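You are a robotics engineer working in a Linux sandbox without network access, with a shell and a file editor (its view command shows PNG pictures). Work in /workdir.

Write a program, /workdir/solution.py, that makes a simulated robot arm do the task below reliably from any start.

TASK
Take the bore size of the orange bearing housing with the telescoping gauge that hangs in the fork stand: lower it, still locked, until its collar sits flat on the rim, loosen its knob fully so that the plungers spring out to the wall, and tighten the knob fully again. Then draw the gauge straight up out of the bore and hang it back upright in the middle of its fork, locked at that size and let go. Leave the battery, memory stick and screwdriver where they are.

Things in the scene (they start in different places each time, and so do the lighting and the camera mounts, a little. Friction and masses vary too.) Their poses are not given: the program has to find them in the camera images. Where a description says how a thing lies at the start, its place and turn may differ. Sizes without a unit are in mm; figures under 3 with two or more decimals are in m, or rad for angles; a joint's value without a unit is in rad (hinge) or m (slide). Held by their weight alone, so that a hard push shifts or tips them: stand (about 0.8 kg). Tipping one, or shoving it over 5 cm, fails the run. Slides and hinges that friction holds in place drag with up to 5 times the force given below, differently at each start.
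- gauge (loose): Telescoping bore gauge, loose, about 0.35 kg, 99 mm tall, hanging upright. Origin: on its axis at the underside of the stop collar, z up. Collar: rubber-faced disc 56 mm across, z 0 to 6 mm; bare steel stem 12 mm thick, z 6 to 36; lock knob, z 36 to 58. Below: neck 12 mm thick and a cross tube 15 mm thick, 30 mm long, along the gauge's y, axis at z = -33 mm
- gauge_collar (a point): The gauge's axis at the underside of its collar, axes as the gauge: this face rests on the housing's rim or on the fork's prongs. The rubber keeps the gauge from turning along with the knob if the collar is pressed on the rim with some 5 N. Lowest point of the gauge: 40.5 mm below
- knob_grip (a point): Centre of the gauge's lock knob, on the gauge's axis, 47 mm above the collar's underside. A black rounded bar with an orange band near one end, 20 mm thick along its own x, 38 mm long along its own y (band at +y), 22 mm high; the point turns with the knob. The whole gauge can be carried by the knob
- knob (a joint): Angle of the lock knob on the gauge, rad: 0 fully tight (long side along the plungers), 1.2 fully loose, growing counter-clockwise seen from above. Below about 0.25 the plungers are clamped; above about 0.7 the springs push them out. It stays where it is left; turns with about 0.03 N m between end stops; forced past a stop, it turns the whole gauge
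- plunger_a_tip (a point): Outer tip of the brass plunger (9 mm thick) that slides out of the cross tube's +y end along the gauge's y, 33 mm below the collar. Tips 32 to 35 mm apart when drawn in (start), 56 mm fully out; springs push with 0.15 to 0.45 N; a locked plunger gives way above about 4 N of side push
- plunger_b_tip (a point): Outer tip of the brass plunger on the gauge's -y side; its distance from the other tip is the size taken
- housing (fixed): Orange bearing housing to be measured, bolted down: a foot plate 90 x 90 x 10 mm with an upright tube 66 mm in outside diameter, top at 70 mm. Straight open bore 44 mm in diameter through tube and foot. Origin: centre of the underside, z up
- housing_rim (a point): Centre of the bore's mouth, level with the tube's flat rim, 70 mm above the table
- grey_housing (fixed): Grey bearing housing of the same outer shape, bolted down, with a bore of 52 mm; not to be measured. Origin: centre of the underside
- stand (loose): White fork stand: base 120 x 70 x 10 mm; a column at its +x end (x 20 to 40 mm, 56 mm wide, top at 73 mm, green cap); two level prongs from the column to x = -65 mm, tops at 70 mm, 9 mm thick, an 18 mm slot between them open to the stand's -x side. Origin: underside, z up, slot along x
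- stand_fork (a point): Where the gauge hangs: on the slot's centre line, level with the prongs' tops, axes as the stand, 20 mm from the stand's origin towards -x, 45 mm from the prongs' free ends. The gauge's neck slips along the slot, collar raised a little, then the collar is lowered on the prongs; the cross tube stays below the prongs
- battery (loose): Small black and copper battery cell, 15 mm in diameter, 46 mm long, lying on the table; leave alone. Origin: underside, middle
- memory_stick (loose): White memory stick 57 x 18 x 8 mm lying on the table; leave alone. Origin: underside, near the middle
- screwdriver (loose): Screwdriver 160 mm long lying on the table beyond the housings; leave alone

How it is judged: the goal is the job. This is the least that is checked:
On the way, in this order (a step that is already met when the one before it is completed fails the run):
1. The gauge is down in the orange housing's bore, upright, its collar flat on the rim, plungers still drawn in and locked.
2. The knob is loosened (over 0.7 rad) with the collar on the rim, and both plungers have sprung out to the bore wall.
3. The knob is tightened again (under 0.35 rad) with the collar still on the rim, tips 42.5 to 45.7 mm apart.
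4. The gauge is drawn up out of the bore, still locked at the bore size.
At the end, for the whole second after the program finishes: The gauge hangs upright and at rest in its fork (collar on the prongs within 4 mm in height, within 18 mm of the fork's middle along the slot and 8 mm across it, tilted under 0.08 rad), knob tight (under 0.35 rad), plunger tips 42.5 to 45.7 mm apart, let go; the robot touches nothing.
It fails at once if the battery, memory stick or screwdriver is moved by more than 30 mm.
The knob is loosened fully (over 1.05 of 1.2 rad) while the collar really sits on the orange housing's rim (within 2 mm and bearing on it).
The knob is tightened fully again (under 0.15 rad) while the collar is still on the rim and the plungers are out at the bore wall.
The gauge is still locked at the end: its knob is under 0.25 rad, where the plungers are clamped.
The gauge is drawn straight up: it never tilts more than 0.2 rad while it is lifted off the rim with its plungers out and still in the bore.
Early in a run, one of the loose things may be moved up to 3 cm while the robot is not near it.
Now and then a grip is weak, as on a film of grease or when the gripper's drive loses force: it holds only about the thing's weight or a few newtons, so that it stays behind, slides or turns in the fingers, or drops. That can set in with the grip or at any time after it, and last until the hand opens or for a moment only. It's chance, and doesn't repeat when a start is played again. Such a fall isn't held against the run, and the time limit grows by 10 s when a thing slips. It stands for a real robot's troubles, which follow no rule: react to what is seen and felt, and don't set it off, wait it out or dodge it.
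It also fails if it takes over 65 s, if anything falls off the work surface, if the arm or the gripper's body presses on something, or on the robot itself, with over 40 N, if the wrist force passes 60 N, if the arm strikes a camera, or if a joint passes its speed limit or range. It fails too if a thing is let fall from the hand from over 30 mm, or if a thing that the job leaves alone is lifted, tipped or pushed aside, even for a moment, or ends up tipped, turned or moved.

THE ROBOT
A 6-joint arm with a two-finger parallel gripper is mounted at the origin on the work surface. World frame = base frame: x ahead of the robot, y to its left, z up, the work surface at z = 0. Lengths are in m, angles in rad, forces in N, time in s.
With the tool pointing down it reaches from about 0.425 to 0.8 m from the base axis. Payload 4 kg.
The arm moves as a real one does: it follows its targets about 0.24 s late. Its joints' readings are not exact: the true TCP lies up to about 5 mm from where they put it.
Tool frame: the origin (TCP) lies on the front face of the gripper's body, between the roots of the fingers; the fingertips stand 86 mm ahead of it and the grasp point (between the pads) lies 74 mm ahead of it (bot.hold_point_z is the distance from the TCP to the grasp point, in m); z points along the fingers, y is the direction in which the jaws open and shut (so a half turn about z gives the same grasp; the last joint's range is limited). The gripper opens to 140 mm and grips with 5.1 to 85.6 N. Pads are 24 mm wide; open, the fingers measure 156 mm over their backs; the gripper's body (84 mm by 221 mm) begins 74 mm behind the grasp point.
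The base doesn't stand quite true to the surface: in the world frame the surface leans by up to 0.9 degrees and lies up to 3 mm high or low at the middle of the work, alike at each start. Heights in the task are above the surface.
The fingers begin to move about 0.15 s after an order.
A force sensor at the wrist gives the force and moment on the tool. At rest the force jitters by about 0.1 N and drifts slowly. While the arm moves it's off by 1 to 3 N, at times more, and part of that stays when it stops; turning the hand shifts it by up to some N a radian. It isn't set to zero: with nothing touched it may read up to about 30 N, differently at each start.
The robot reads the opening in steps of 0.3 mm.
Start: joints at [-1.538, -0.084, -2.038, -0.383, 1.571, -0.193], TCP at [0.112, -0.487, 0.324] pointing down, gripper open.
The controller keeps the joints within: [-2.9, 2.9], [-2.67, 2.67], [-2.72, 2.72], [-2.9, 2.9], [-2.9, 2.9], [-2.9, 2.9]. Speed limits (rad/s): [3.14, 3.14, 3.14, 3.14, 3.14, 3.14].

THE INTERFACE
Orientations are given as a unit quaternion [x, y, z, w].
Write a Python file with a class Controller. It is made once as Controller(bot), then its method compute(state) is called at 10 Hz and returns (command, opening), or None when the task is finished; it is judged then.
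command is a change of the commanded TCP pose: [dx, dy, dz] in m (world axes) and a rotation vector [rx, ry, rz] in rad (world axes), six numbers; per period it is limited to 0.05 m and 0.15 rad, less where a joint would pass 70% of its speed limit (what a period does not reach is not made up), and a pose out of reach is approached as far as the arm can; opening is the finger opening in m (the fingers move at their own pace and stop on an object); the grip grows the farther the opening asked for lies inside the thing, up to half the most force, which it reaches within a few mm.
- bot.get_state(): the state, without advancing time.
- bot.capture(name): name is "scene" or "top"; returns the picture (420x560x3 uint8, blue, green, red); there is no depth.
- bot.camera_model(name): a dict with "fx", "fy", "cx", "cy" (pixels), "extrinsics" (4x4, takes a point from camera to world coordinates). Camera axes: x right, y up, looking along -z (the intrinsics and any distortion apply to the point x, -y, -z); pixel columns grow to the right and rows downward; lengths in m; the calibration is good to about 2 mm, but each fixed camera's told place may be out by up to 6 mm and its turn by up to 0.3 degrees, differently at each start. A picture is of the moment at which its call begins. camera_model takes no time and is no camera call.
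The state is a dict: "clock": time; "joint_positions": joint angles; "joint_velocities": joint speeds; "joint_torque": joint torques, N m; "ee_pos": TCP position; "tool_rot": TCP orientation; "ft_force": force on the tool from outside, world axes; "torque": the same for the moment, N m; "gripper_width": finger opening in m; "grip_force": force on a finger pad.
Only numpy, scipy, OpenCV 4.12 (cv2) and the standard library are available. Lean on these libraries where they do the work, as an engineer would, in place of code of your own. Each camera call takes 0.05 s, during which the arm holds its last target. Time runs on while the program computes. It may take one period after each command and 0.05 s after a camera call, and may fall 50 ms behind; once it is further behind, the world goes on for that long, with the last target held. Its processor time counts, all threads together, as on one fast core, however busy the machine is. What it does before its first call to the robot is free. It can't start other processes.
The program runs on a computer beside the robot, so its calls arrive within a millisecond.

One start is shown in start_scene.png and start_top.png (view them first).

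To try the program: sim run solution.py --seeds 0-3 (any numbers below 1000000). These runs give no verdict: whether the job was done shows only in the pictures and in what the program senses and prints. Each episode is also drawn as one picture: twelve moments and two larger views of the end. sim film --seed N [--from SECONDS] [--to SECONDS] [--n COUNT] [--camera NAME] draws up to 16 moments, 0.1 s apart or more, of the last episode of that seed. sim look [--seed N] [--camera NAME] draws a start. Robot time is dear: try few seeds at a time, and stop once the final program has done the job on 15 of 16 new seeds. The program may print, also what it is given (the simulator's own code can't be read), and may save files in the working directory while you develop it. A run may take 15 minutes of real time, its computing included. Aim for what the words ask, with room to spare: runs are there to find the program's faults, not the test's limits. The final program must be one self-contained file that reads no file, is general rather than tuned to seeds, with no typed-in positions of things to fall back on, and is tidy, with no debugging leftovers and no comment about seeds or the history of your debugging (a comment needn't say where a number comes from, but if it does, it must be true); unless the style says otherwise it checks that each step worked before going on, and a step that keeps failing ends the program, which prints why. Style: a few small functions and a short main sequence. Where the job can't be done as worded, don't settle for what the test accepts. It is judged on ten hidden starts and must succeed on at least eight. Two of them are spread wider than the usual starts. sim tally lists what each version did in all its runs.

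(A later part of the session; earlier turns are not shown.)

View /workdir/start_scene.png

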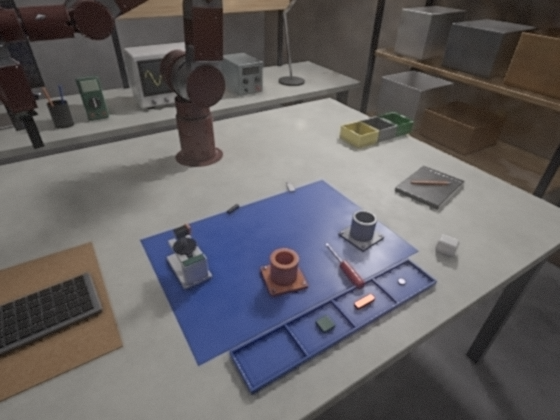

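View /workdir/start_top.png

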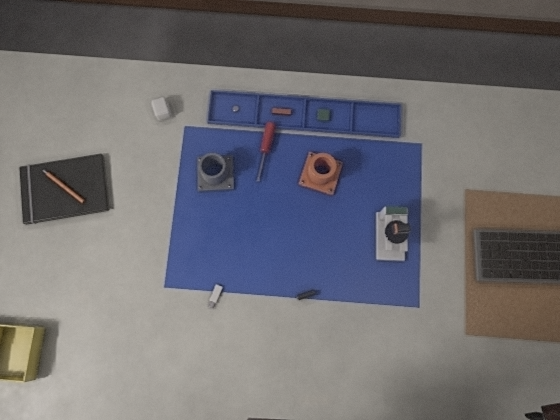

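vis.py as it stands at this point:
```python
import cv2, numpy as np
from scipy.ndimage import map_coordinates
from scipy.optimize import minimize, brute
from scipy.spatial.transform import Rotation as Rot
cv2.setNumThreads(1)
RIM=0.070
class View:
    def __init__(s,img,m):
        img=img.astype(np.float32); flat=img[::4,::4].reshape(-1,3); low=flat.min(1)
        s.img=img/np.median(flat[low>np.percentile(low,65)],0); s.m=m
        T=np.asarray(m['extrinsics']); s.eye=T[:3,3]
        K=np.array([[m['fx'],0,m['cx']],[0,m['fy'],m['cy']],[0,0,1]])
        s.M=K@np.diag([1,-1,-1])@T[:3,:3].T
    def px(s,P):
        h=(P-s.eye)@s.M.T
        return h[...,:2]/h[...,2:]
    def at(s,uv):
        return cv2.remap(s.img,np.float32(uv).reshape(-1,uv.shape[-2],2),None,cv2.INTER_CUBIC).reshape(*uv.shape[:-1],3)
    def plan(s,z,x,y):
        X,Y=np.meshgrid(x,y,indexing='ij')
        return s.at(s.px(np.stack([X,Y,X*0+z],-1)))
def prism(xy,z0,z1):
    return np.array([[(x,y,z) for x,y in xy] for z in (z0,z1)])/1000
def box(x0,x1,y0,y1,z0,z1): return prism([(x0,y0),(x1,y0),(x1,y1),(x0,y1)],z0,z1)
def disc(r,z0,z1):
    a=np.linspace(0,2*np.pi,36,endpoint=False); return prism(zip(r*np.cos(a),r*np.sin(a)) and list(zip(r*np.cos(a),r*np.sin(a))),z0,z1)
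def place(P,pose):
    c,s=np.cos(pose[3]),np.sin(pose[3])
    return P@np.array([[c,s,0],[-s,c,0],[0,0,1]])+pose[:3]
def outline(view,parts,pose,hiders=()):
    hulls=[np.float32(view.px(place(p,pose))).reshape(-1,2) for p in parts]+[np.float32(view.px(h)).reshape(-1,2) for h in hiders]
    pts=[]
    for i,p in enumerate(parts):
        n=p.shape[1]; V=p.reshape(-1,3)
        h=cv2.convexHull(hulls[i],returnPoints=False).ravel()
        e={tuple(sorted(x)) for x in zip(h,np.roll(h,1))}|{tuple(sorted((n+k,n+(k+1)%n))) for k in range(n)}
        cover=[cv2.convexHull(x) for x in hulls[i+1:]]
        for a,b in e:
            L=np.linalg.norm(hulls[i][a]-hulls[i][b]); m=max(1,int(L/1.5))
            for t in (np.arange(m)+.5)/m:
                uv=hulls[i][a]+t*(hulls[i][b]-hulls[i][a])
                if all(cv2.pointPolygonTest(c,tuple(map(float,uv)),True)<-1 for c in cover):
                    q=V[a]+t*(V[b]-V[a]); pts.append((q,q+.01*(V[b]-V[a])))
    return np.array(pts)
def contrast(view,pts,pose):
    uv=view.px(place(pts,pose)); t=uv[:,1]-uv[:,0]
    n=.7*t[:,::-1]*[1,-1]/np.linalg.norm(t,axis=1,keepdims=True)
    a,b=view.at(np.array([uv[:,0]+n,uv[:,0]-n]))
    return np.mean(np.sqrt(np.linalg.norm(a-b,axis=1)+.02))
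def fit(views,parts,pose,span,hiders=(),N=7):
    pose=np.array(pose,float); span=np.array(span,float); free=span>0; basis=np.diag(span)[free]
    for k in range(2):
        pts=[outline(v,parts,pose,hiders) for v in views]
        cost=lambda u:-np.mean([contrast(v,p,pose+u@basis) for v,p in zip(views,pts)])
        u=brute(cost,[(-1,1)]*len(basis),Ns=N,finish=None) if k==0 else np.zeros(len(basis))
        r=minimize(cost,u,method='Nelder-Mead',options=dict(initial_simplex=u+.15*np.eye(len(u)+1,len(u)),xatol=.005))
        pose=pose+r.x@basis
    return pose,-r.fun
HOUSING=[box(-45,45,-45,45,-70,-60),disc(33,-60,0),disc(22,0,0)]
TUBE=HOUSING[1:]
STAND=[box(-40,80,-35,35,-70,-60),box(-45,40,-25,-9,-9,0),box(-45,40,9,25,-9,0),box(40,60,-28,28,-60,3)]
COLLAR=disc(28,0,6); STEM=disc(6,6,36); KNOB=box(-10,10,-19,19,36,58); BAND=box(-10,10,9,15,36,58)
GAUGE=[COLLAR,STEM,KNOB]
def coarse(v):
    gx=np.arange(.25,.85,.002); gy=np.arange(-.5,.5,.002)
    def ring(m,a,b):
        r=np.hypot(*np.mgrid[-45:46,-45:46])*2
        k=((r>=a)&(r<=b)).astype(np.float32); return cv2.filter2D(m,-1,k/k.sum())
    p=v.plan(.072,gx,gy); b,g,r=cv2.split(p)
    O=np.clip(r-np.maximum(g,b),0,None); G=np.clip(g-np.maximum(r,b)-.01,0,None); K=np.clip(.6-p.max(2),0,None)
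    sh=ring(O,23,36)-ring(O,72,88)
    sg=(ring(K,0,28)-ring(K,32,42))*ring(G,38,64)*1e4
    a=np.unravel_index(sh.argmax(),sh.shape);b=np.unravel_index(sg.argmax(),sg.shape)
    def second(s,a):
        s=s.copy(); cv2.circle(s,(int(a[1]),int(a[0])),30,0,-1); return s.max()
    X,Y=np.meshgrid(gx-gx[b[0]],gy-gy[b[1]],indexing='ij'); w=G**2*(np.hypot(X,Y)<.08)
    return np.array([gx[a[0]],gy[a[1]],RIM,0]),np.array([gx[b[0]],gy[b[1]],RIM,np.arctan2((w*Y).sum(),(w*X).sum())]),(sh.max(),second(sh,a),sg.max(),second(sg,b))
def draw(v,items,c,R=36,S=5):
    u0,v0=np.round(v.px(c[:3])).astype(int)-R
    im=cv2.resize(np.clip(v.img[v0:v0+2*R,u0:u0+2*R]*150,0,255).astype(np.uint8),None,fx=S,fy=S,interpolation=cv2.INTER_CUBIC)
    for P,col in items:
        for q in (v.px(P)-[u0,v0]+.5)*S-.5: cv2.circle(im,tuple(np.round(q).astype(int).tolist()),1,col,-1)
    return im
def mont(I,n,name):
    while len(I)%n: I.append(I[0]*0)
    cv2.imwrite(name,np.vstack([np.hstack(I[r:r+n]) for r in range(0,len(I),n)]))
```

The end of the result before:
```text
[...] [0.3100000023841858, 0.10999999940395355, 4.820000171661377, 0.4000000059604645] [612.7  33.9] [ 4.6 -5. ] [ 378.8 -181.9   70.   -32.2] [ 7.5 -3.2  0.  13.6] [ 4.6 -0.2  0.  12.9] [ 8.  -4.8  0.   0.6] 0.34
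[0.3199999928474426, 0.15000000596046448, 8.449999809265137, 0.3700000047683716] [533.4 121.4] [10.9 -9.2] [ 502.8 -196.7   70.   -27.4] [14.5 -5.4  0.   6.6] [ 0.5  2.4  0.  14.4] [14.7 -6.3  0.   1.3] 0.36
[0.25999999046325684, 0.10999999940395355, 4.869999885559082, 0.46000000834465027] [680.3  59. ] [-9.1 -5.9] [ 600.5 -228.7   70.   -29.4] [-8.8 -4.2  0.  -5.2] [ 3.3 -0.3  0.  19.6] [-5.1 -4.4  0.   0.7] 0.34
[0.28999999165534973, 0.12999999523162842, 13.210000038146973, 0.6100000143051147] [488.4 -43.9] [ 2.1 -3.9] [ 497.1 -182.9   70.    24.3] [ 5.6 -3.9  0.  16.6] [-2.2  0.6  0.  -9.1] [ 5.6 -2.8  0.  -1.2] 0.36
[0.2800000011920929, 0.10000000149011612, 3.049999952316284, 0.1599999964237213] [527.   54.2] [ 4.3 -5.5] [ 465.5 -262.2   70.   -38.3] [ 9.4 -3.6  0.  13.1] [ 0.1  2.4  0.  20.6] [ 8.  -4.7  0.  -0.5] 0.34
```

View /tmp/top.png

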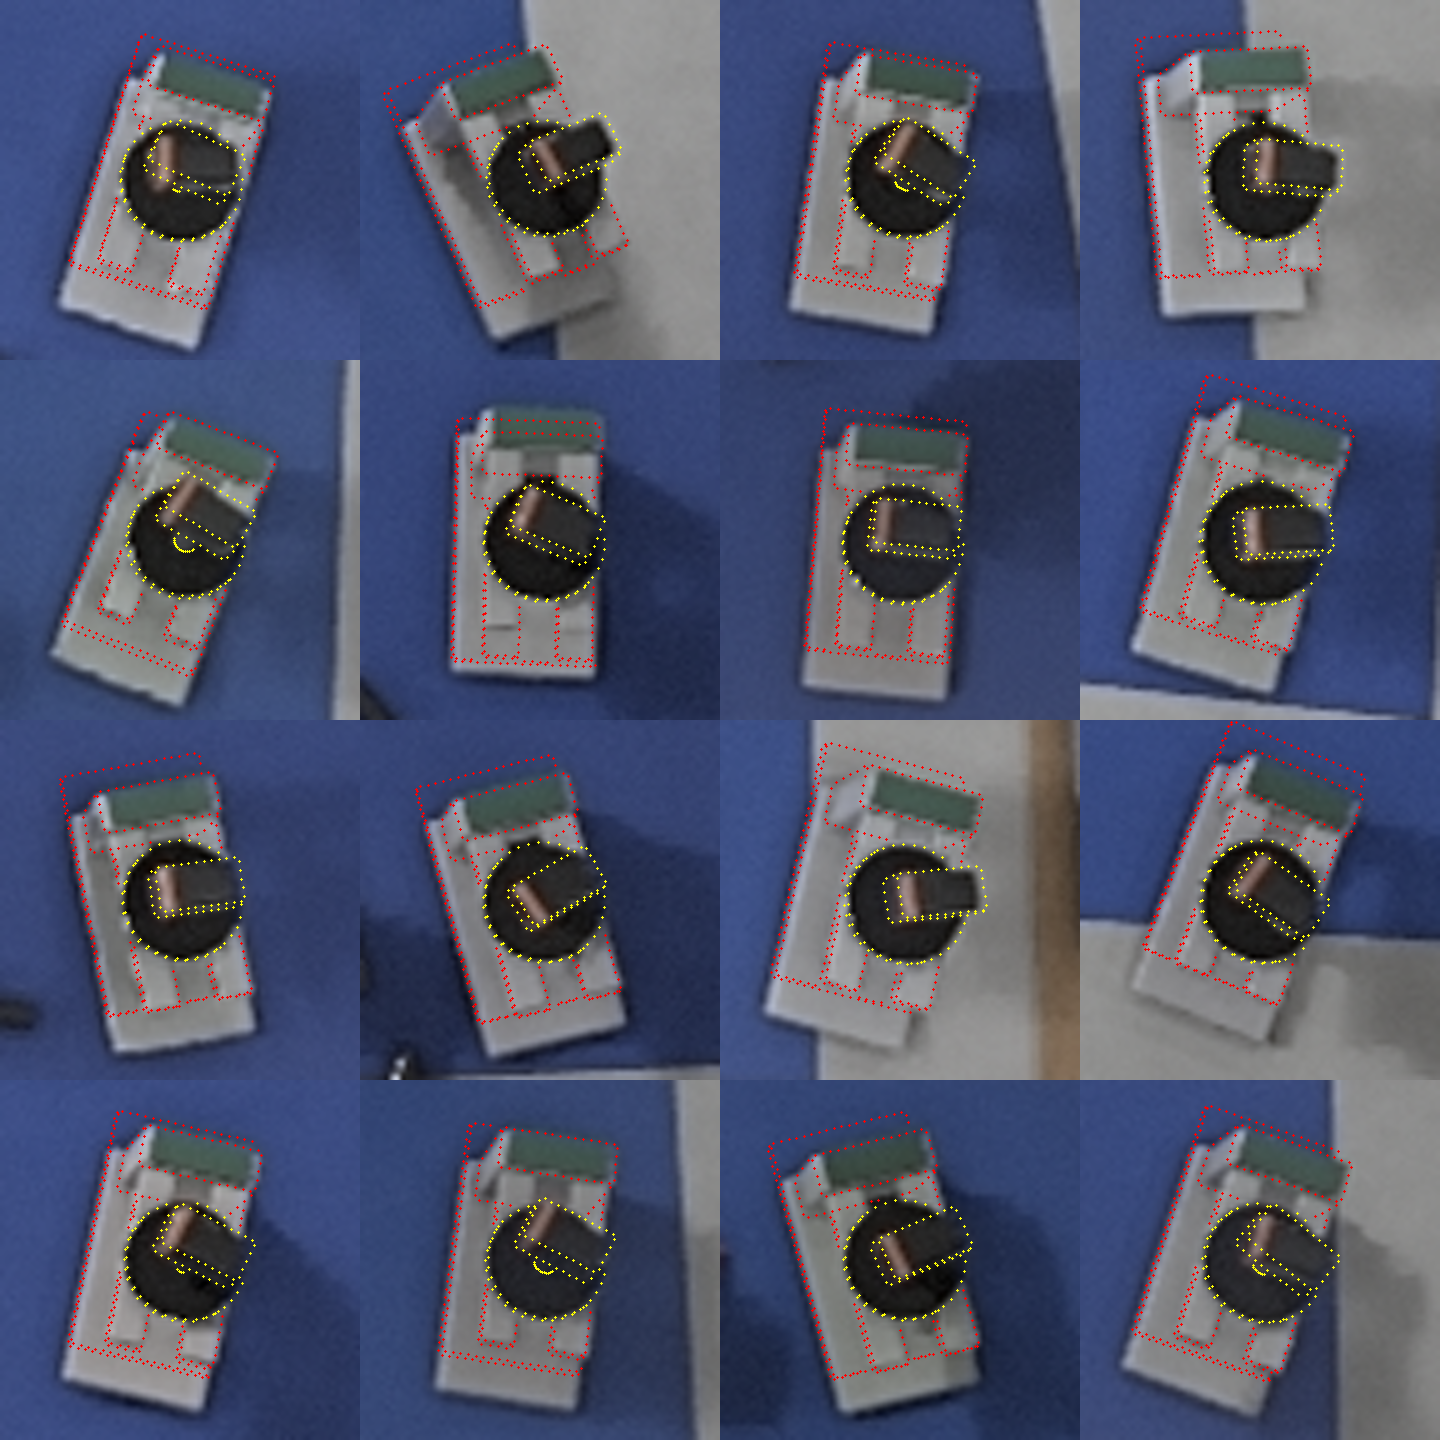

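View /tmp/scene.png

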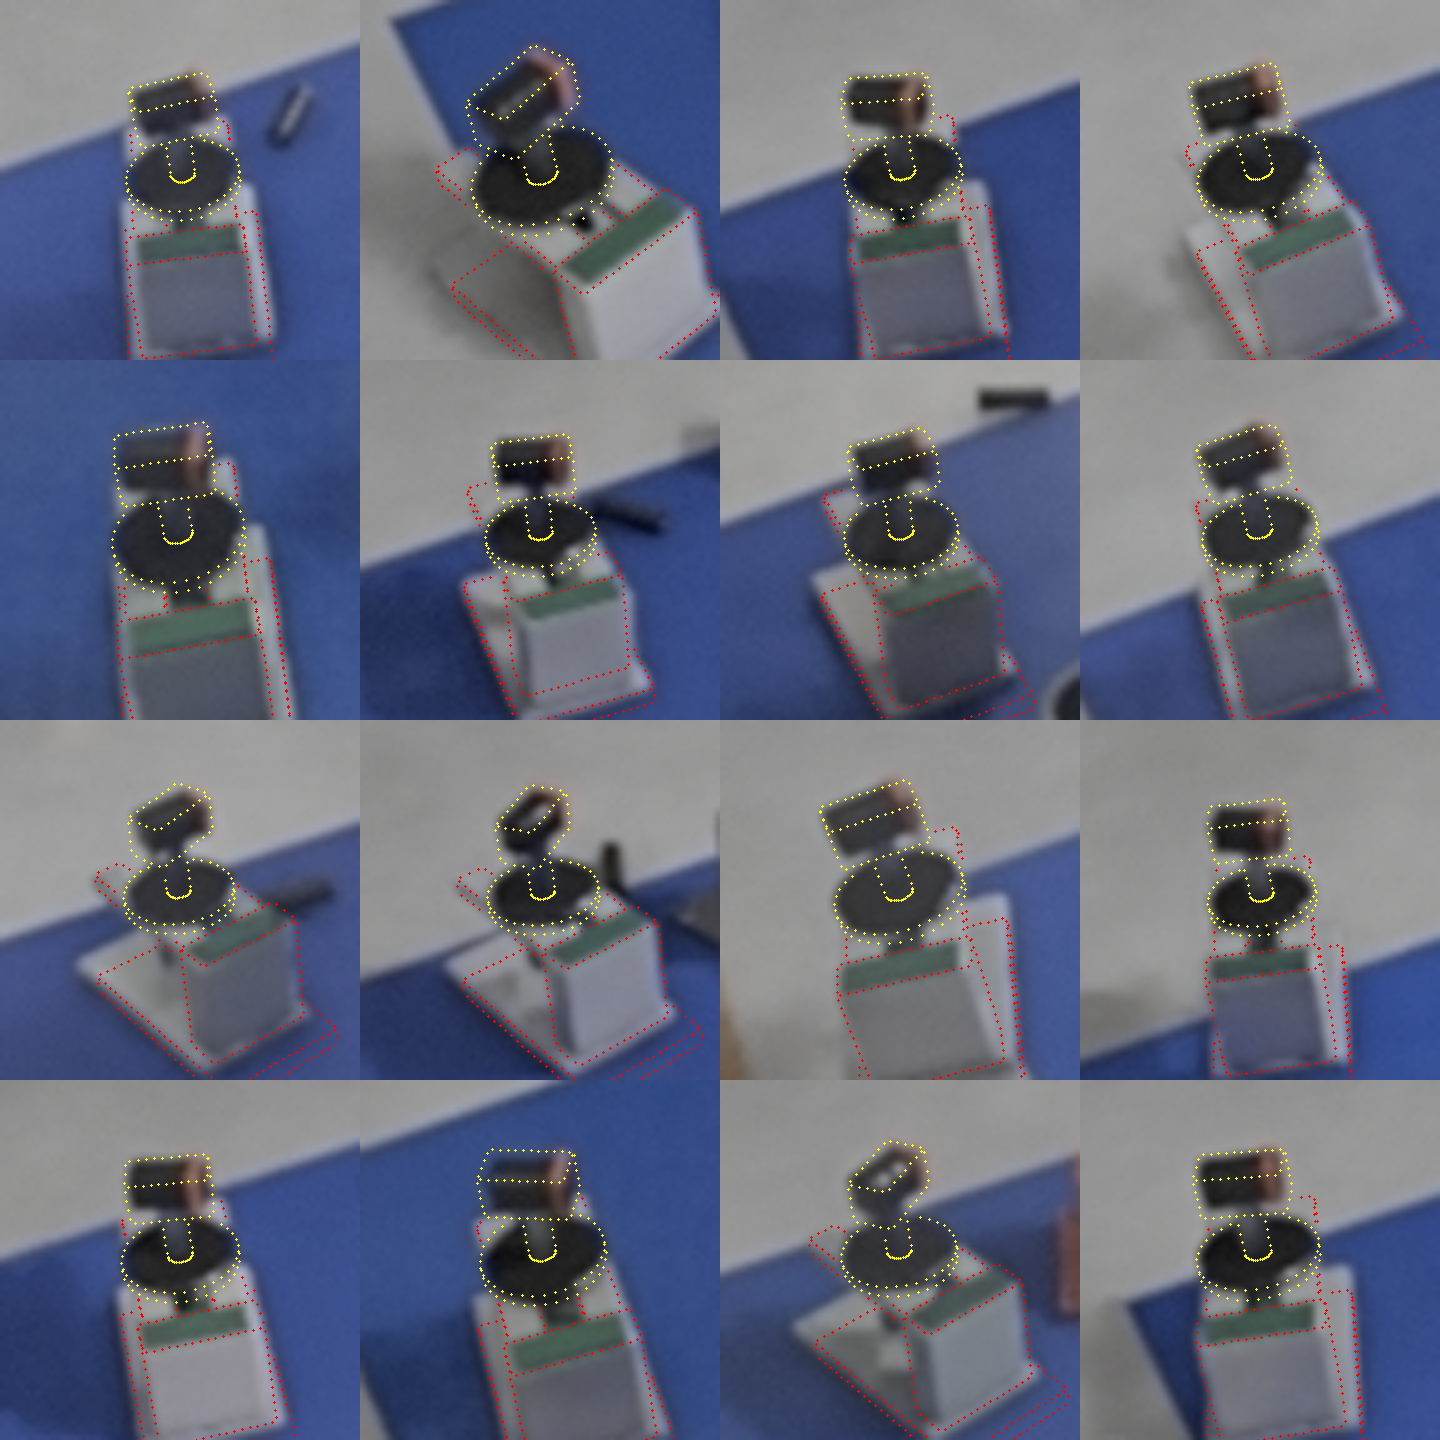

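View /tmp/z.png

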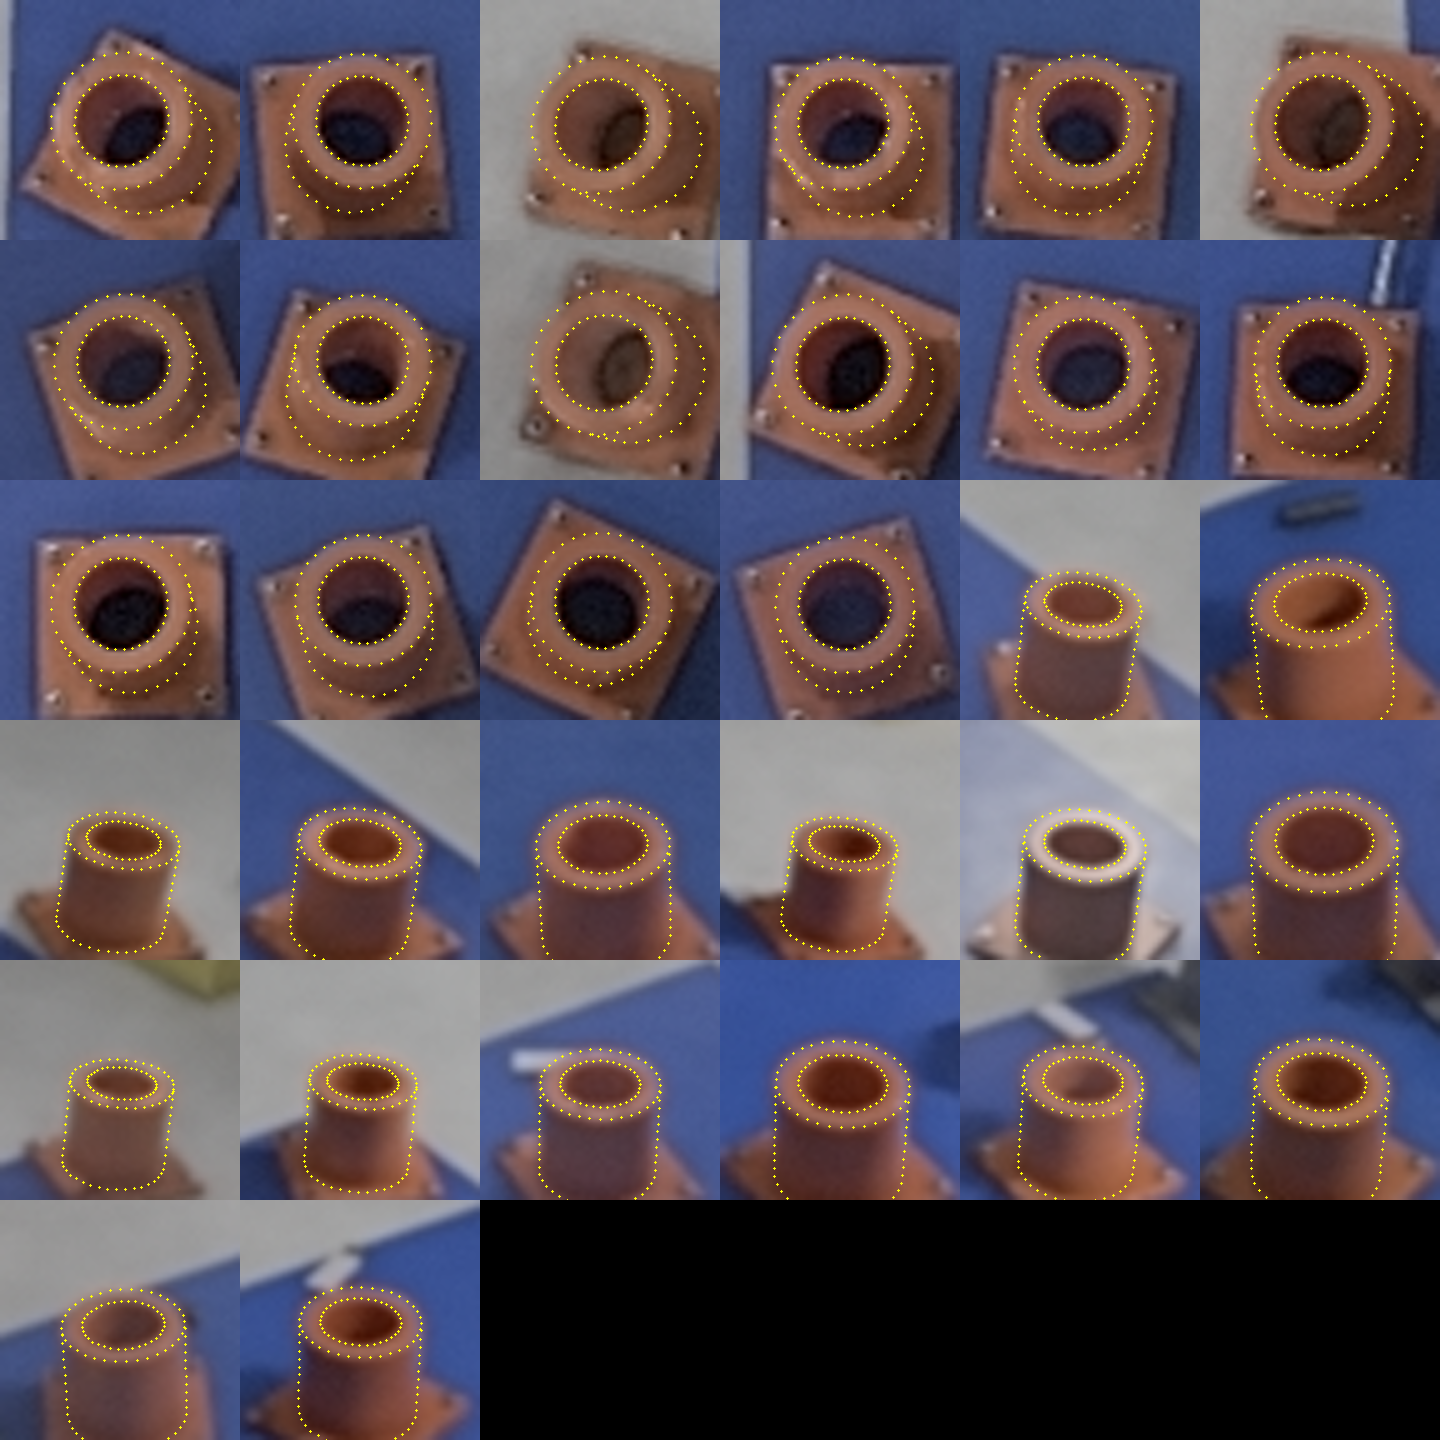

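```bash
cd /workdir; cat > /tmp/t3.py <<'E'
import sys; sys.path.insert(0,'/workdir')
from vis import *
import pickle,time
np.set_printoptions(precision=1,suppress=True,linewidth=200)
D=[pickle.load(open(f'data/s{i}.pkl','rb')) for i in range(16)]
STAND=[box(-55,65,-35,35,-70,-60),box(-45,40,-25,-9,-9,0),box(-45,40,9,25,-9,0),box(40,60,-28,28,-60,3)]
BAND=box(-10,10,9,15,57,58)
acc=[0,0,0,0]
for d in D:
    t,s=[View(np.mean(d[n],0),d[n+'_m']) for n in('top','scene')]
    h,g,q=coarse(t)
    gt,c3=fit([t],[COLLAR],g,[.006,.006,0,0],[place(KNOB,g)])
    gb,c=fit([t],[BAND],gt,[0,0,0,.6],N=25)
    gc,c=fit([t],[BAND],gb,[.002,.002,0,.2],N=5)
    st,c5=fit([t],STAND,[*gt[:3],g[3]],[.008,.008,0,.15],[place(p,gt) for p in GAUGE])
    k=np.array([1e3,1e3,1e3,57.3])
    R=Rot.from_euler('z',-st[3])
    print(gb*k,(gc-gb)*k,R.apply((gc-gb)[:3]*1e3) ,st[3]*57.3,R.apply((gt-st)[:3]*1e3),(gb-st)[3]*57.3,c5)
    for i,(p,z,w) in enumerate(((gb,.058,.04),(gb,.006,.04),(st,0,.08),(st,-.06,.08))):
        X,Y=np.meshgrid(np.linspace(w,-w,640),np.linspace(w,-w,640),indexing='ij')
        acc[i]=acc[i]+t.at(t.px(place(np.stack([X,Y,X*0+z],-1),p)))/16
I=[]
for a,w in zip(acc,(40,40,80,80)):
    im=np.clip(a*170,0,255).astype(np.uint8)
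    for k in range(-w,w,10):
        for j in range(-w,w,10): cv2.circle(im,(int(320+k*320/w),int(320+j*320/w)),2 if k and j else 3,(0,255,255),-1)
    I.append(im)
mont(I,2,'/tmp/z.png')
E
python3 /tmp/t3.py
```

View /tmp/z.png

```text
Traceback (most recent call last):
  File "/tmp/t3.py", line 13, in <module>
    gb,c=fit([t],[BAND],gt,[0,0,0,.6],N=25)
         ~~~^^^^^^^^^^^^^^^^^^^^^^^^^^^^^^^
  File "/workdir/vis.py", line 56, in fit
    r=minimize(cost,u,method='Nelder-Mead',options=dict(initial_simplex=u+.15*np.eye(len(u)+1,len(u)),xatol=.005))
                                                                                     ~~~^^^
TypeError: object of type 'numpy.float64' has no len()
```

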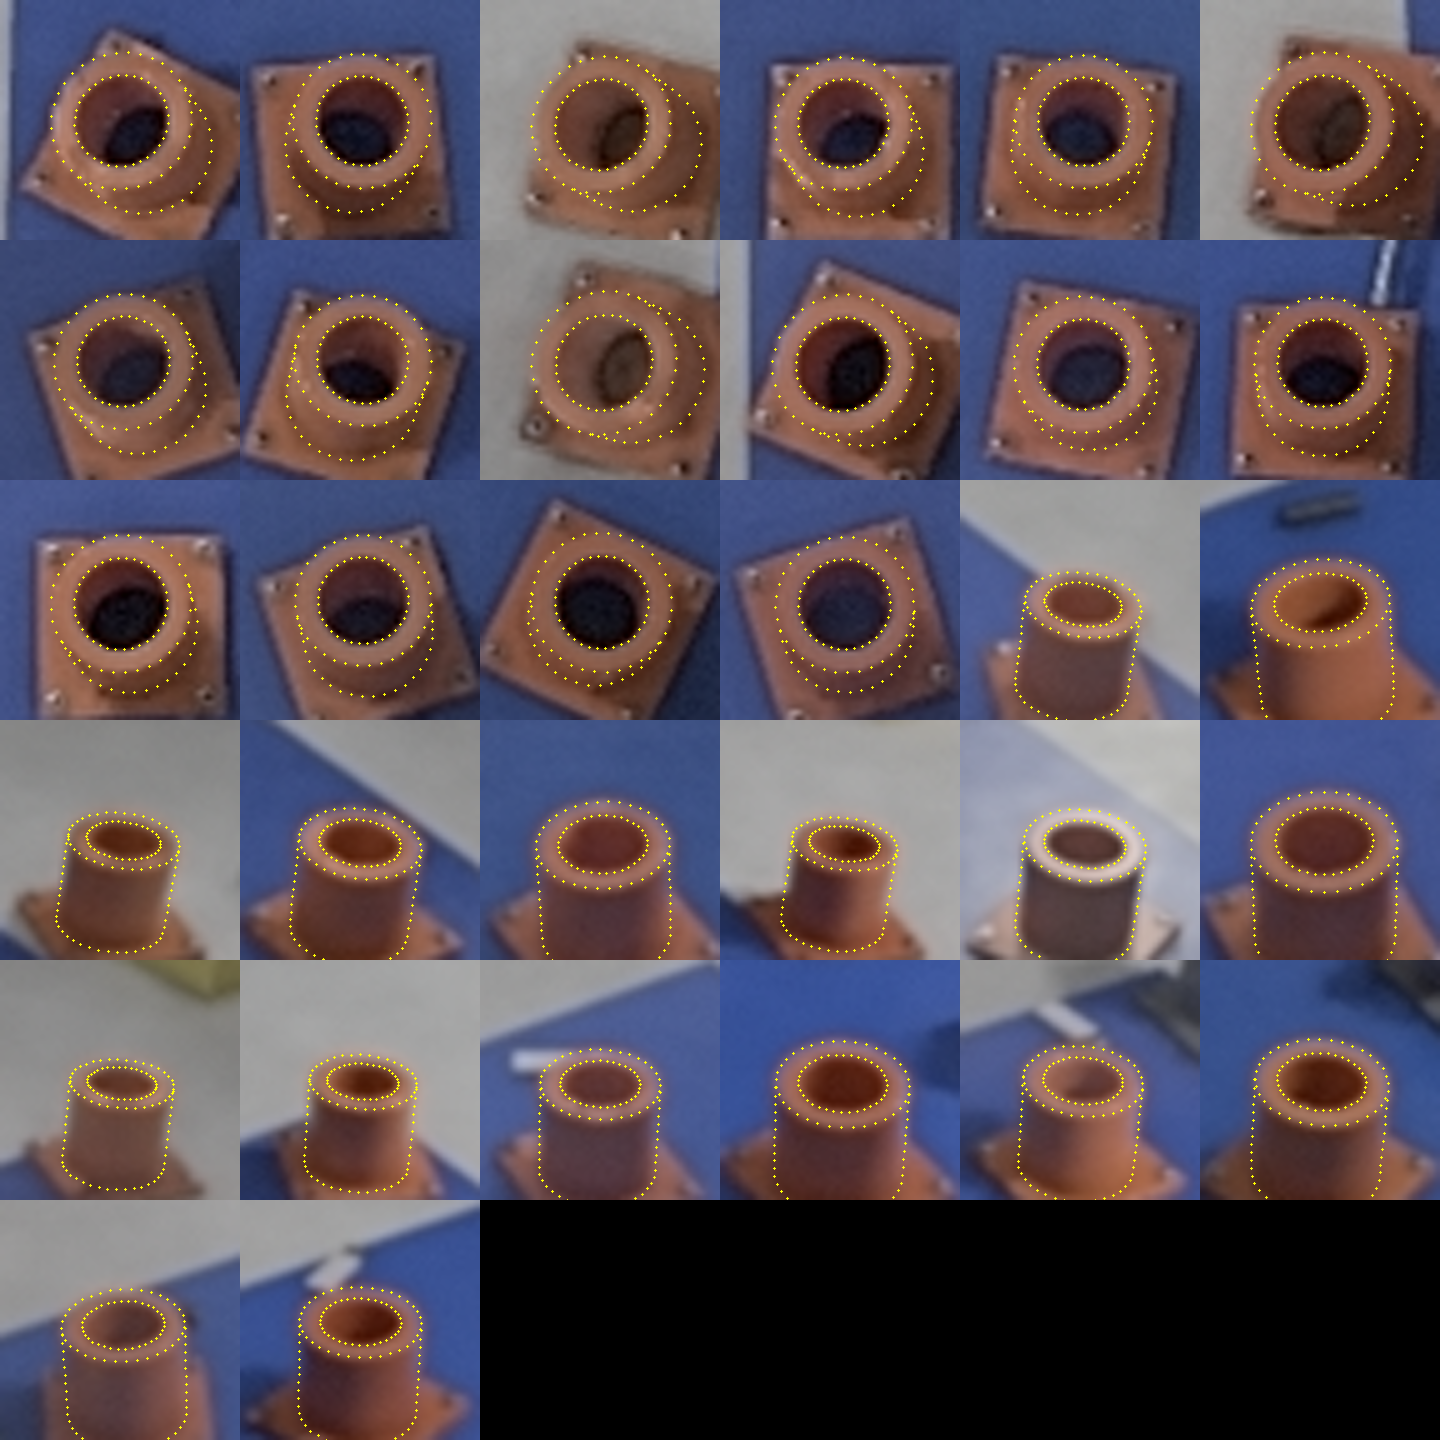

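```bash
cd /workdir; sed -i 's/u=brute(cost,\[(-1,1)\]\*len(basis),Ns=N,finish=None)/u=np.atleast_1d(brute(cost,[(-1,1)]*len(basis),Ns=N,finish=None))/' vis.py; python3 /tmp/t3.py
```

View /tmp/z.png

```text
[ 521.9 -152.3   70.     5.4] [ -0.8   1.9   0.  -10.2] [-1.4  1.5  0. ] -19.636233448463713 [ 7.3 -0.1  0. ] 25.03076298743688 0.7176445722579956
[ 598.2 -293.8   70.    21.9] [-0.9  2.   0.  -1.5] [-0.2  2.2  0. ] 19.162722840716793 [ 0.8 -0.5  0. ] 2.7414015746531706 0.5676021575927734
[ 493.3 -223.7   70.   -14.5] [ -3.6   5.9   0.  -25.6] [-5.1  4.7  0. ] -16.365322364849213 [ 5.2 -1.3  0. ] 1.828670700433722 0.670660674571991
[ 496.4 -311.2   70.   -28.5] [-1.1  3.5  0.  17.7] [-0.9  3.6  0. ] 3.7383769426863465 [-0.3 -2.3  0. ] -32.204972941779026 0.6447281837463379
[ 645.1 -222.9   70.    -4.5] [  1.6   2.9   0.  -18.1] [0.7 3.2 0. ] -17.16795276551978 [ 4.6 -1.9  0. ] 12.619939187724567 0.6706403493881226
[ 485.1 -122.8   70.    -8.9] [  1.8   2.6   0.  -17.7] [1.3 2.8 0. ] -8.96643259816596 [-0.7 -1.5  0. ] 0.044533047985168855 0.6719411611557007
[ 520.6 -132.4   70.    23.3] [ 2.9  1.4  0.  -8.1] [2.8 1.7 0. ] -5.02227348908394 [ 8.9 -1.2  0. ] 28.30649804967653 0.6065851449966431
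[ 444.4 -218.1   70.    16.8] [ -2.3   3.4   0.  -12.9] [-3.   2.9  0. ] -11.253464011886717 [ 2.5 -0.7  0. ] 28.03999975541933 0.6570643782615662
[ 482.  -138.2   70.    11.6] [-2.   3.2  0.  -4.5] [-1.3  3.5  0. ] 11.583348746019858 [ 6.9 -1.7  0. ] 0.061214255238895426 0.6671091318130493
[ 457.  -140.9   70.    49.4] [ -0.8   2.7   0.  -16.4] [-0.2  2.8  0. ] 10.975429422408347 [ 5.  -0.4  0. ] 38.47226064079077 0.6621999144554138
[ 461.7 -339.5   70.    15. ] [ -2.4   3.7   0.  -12.5] [-3.2  3.   0. ] -14.073402758887807 [ 3.5 -3.1  0. ] 29.033294943053583 0.5888701677322388
[ 379.3 -181.8   70.   -15.1] [  0.4   3.1   0.  -21.8] [-0.6  3.1  0. ] -18.788880109011302 [ 0.2 -1.   0. ] 3.701980175077399 0.5724762678146362
[ 502.7 -196.2   70.   -44.1] [ 0.3  3.4  0.  15.8] [-0.5  3.3  0. ] -13.114690763186394 [ 1.4 -2.   0. ] -30.958820560704122 0.7054271101951599
[ 600.7 -228.7   70.   -34. ] [0.1 2.  0.  4.3] [-0.2  2.   0. ] -9.732605841758675 [-0.1 -0.4  0. ] -24.23258443332628 0.6234108805656433
[ 497.1 -182.9   70.     9.7] [-1.4  2.3  0.  13.1] [-0.8  2.5  0. ] 14.161440114431379 [ 4.3 -0.7  0. ] -4.479646630250182 0.6068524122238159
[ 465.3 -261.8   70.   -36.9] [ 1.1  2.4  0.  19. ] [0.3 2.6 0. ] -17.727341973880915 [ 3.3 -2.2  0. ] -19.173762002863047 0.6207948923110962
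```

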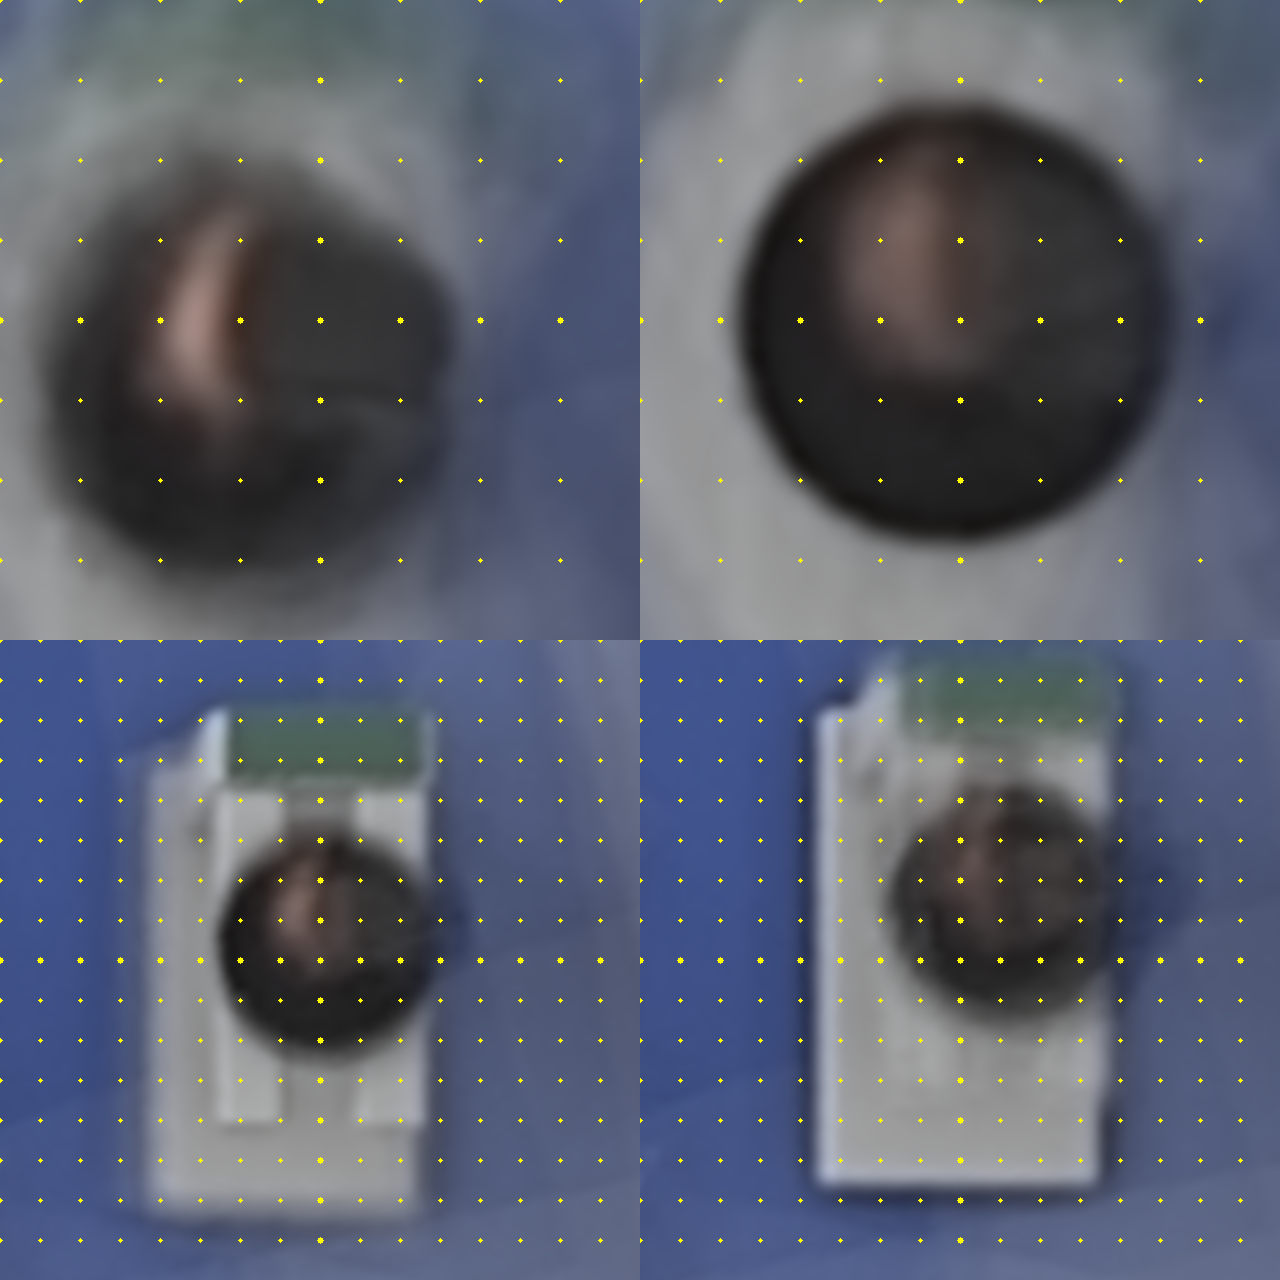

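```bash
cd /workdir; sed -i 's/^STAND=.*/STAND=[box(-60,60,-35,35,-70,-60),box(-45,40,-26,-9,-9,0),box(-45,40,9,26,-9,0),box(40,60,-28,28,-60,3)]/; s/BAND=box(-10,10,9,15,36,58)/BAND=box(-10,10,12,18,57,58)/' vis.py; sed -i '/^STAND=/d;/^BAND=/d; s/gb,c=fit(\[t\],\[BAND\],gt,\[0,0,0,.6\],N=25)/gb,c=fit([t],[BAND],gt,[.0005,.0005,0,.6],N=9)/' /tmp/t3.py; python3 /tmp/t3.py
cat > mklib.sh <<'E'
cat vis.py $1 > run.py
E
cat > e1.py <<'E'
import pickle,time
class Controller:
    def __init__(s,bot):
        s.bot=bot; s.st=bot.get_state(); s.p=s.st['ee_pos'].copy(); s.R=Rot.from_quat(s.st['tool_rot']); s.open=.14
        s.log=[]; s.pics=[]; s.g=s.main(); s.tag=''
    def compute(s,st):
        s.st=st; s.log.append(dict(st,p=s.p.copy(),R=s.R.as_quat(),open=s.open,tag=s.tag))
        r=next(s.g,None)
        if r is None:
            n='data/e%d.pkl'%time.time_ns(); pickle.dump((s.log,s.pics,{n:s.bot.camera_model(n) for n in('top','scene')}),open(n,'wb')); print(n)
        return r
    def step(s,p,R):
        c=np.r_[p-s.p,(R*s.R.inv()).as_rotvec()]; s.p=np.array(p,float); s.R=R
        yield c,s.open
    def wait(s,n):
        for _ in range(n): yield from s.step(s.p,s.R)
    def go(s,p,yaw,T):
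        p0,R0=s.p.copy(),s.R; dR=(Rot.from_euler('xz',[np.pi,yaw-np.pi/2])*R0.inv()).as_rotvec(); n=int(round(T*10))
        for k in range(1,n+1):
            u=.5-.5*np.cos(np.pi*k/n); yield from s.step(p0+u*(p-p0),Rot.from_rotvec(u*dR)*R0)
    def snap(s,tag):
        s.pics.append((tag,s.bot.get_state(),s.bot.capture('top'),s.bot.capture('scene')))
    def main(s):
        b=s.bot; s.snap('start')
        t=View(s.pics[0][2],b.camera_model('top'))
        h,g,q=coarse(t)
        h,_=fit([t],TUBE,h,[.012,.012,0,0],N=13)
        gt,_=fit([t],[COLLAR],g,[.006,.006,0,0],[place(KNOB,g)])
        gb,c=fit([t],[BAND],gt,[.0005,.0005,0,.6],N=9)
        st,c5=fit([t],STAND,[*gt[:3],g[3]],[.008,.008,0,.15],[place(p,gt) for p in GAUGE])
        print(h,gt,gb,st)
        yield from s.wait(5)
        G=gt[:3]+[0,0,.047+.074]; y=gb[3]; up=np.array([0,0,1.]); ax=np.array([np.cos(st[3]),np.sin(st[3]),0])
        s.open=.0
        s.tag='go'; yield from s.go(G+.06*up,y,2.5); yield from s.wait(8); s.snap('closed')
        s.open=.06; yield from s.wait(12); s.snap('open')
        s.tag='down'; yield from s.go(G,y,1); yield from s.wait(8); s.snap('around')
        s.tag='close'
        for w in np.arange(.06,.012,-.002):
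            s.open=w; yield from s.wait(1)
        s.open=0; yield from s.wait(6); s.snap('grip')
        s.tag='lift'; yield from s.go(G+.005*up,y,.6); yield from s.wait(8); s.snap('lift')
        s.tag='out'; yield from s.go(G+.005*up-.072*ax,y,1.5); yield from s.wait(5); s.snap('out')
        s.tag='up'; yield from s.go(G+.06*up-.072*ax,y,1); 
        H=h[:3]+[0,0,.047+.074]
        s.tag='over'; yield from s.go(H+.06*up,-.3,2); yield from s.wait(8); s.snap('over')
        for yy in (.3,.9,-.3):
            s.tag='turn'; yield from s.go(H+.06*up,yy,1.2); yield from s.wait(8); s.snap('turn')
        s.tag='in'; yield from s.go(H+.05*up,-.3,.5); yield from s.wait(5); s.snap('in')
E
sh mklib.sh e1.py; sim run run.py --seeds 11
```

```text
[ 521.8 -153.4   70.    -2.2] [0. 0. 0. 0.] [0. 0. 0.] -19.666696829461024 [ 2.2 -0.   0. ] 17.472022453434015 0.7490183115005493
[ 598.3 -294.5   70.    20.5] [ 0.2 -0.   0.   0. ] [ 0.2 -0.1  0. ] 17.767183610595204 [-2.7  0.1  0. ] 2.7759591102981718 0.5899903774261475
[ 492.7 -223.9   70.   -33.9] [-4.7  3.7  0.  -6.4] [-5.6  2.2  0. ] -16.80555156235201 [ 0.4 -1.   0. ] -17.0495664837411 0.7090204358100891
[ 495.9 -310.8   70.    -8.8] [0. 0. 0. 0.] [0. 0. 0.] 3.883253955681584 [-4.3 -2.1  0. ] -12.651409259646009 0.6780073046684265
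[ 645.6 -223.    70.   -22.1] [0. 0. 0. 0.] [0. 0. 0.] -17.36966618450977 [-0.2 -1.8  0. ] -4.723043034136883 0.6810953617095947
[ 483.8 -122.5   70.   -30. ] [0. 0. 0. 0.] [0. 0. 0.] -9.162180870910092 [-4.4 -1.3  0. ] -20.842670202803 0.6839975118637085
[ 520.1 -132.1   70.    -3.1] [-3.4  0.6  0.  -6. ] [-3.5  0.3  0. ] -5.36471584706636 [ 4.3 -1.   0. ] 2.261096657658948 0.6403236985206604
[ 443.5 -217.5   70.     8.3] [-0. -0.  0. -0.] [-0. -0.  0.] -11.148017407026495 [-2.  -0.6  0. ] 19.461732458865495 0.6910378336906433
[ 481.4 -137.9   70.     9.2] [-0.2  0.1  0.  -0. ] [-0.1  0.1  0. ] 11.366927753503573 [ 2.8 -1.6  0. ] -2.1658730838366806 0.7158413529396057
[ 457.6 -140.9   70.    31.5] [ 0.  -0.   0.   0.4] [ 0.  -0.1  0. ] 10.799645080383248 [ 1.  -0.4  0. ] 20.722651511852863 0.7010802030563354
[ 461.  -338.8   70.     7.5] [-1.7 -0.1  0.  -5. ] [-1.6 -0.6  0. ] -14.405431229950553 [-0.3 -2.8  0. ] 21.85611101311217 0.6152651906013489
[ 378.  -181.1   70.   -37.1] [0. 0. 0. 0.] [0. 0. 0.] -18.915688530666294 [-4.4 -0.9  0. ] -18.16947804384573 0.6001607775688171
[ 502.3 -196.    70.   -27.1] [0. 0. 0. 0.] [0. 0. 0.] -13.405715318168923 [-2.3 -2.   0. ] -13.739322589922985 0.7208254933357239
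[ 599.6 -229.4   70.   -29. ] [0. 0. 0. 0.] [0. 0. 0.] -9.996909108924743 [-4.5 -0.2  0. ] -18.985170027762415 0.650810956954956
[ 497.7 -183.    70.    25.5] [0. 0. 0. 0.] [0. 0. 0.] 14.368758223785298 [ 0.3 -0.8  0. ] 11.114186797602265 0.6437795758247375
[ 464.9 -262.    70.   -19.4] [ 0.1 -0.   0.   0.3] [ 0.1 -0.   0. ] -18.050751941032388 [-0.2 -2.   0. ] -1.3275665901097182 0.6426566243171692
seed 11: ran (26.71 s, 0.21 s of it while the program computed)
  peaks (forces smoothed over 0.04 s; joint_speed as a share of its limit): {'wrist_N': 4.65, 'joint_speed': 0.46}
  printed:
    [0.61269711 0.03389752 0.07       0.        ] [ 0.37924111 -0.18178945  0.07       -0.29429683] [ 0.37738356 -0.18072608  0.07       -0.66919056] [ 0.38358987 -0.182459    0.07       -0.33107958]
    data/e1799216272195188818.pkl
seed 11 drawn, picture: /workdir/pics/film_17_11.png
1 run
```

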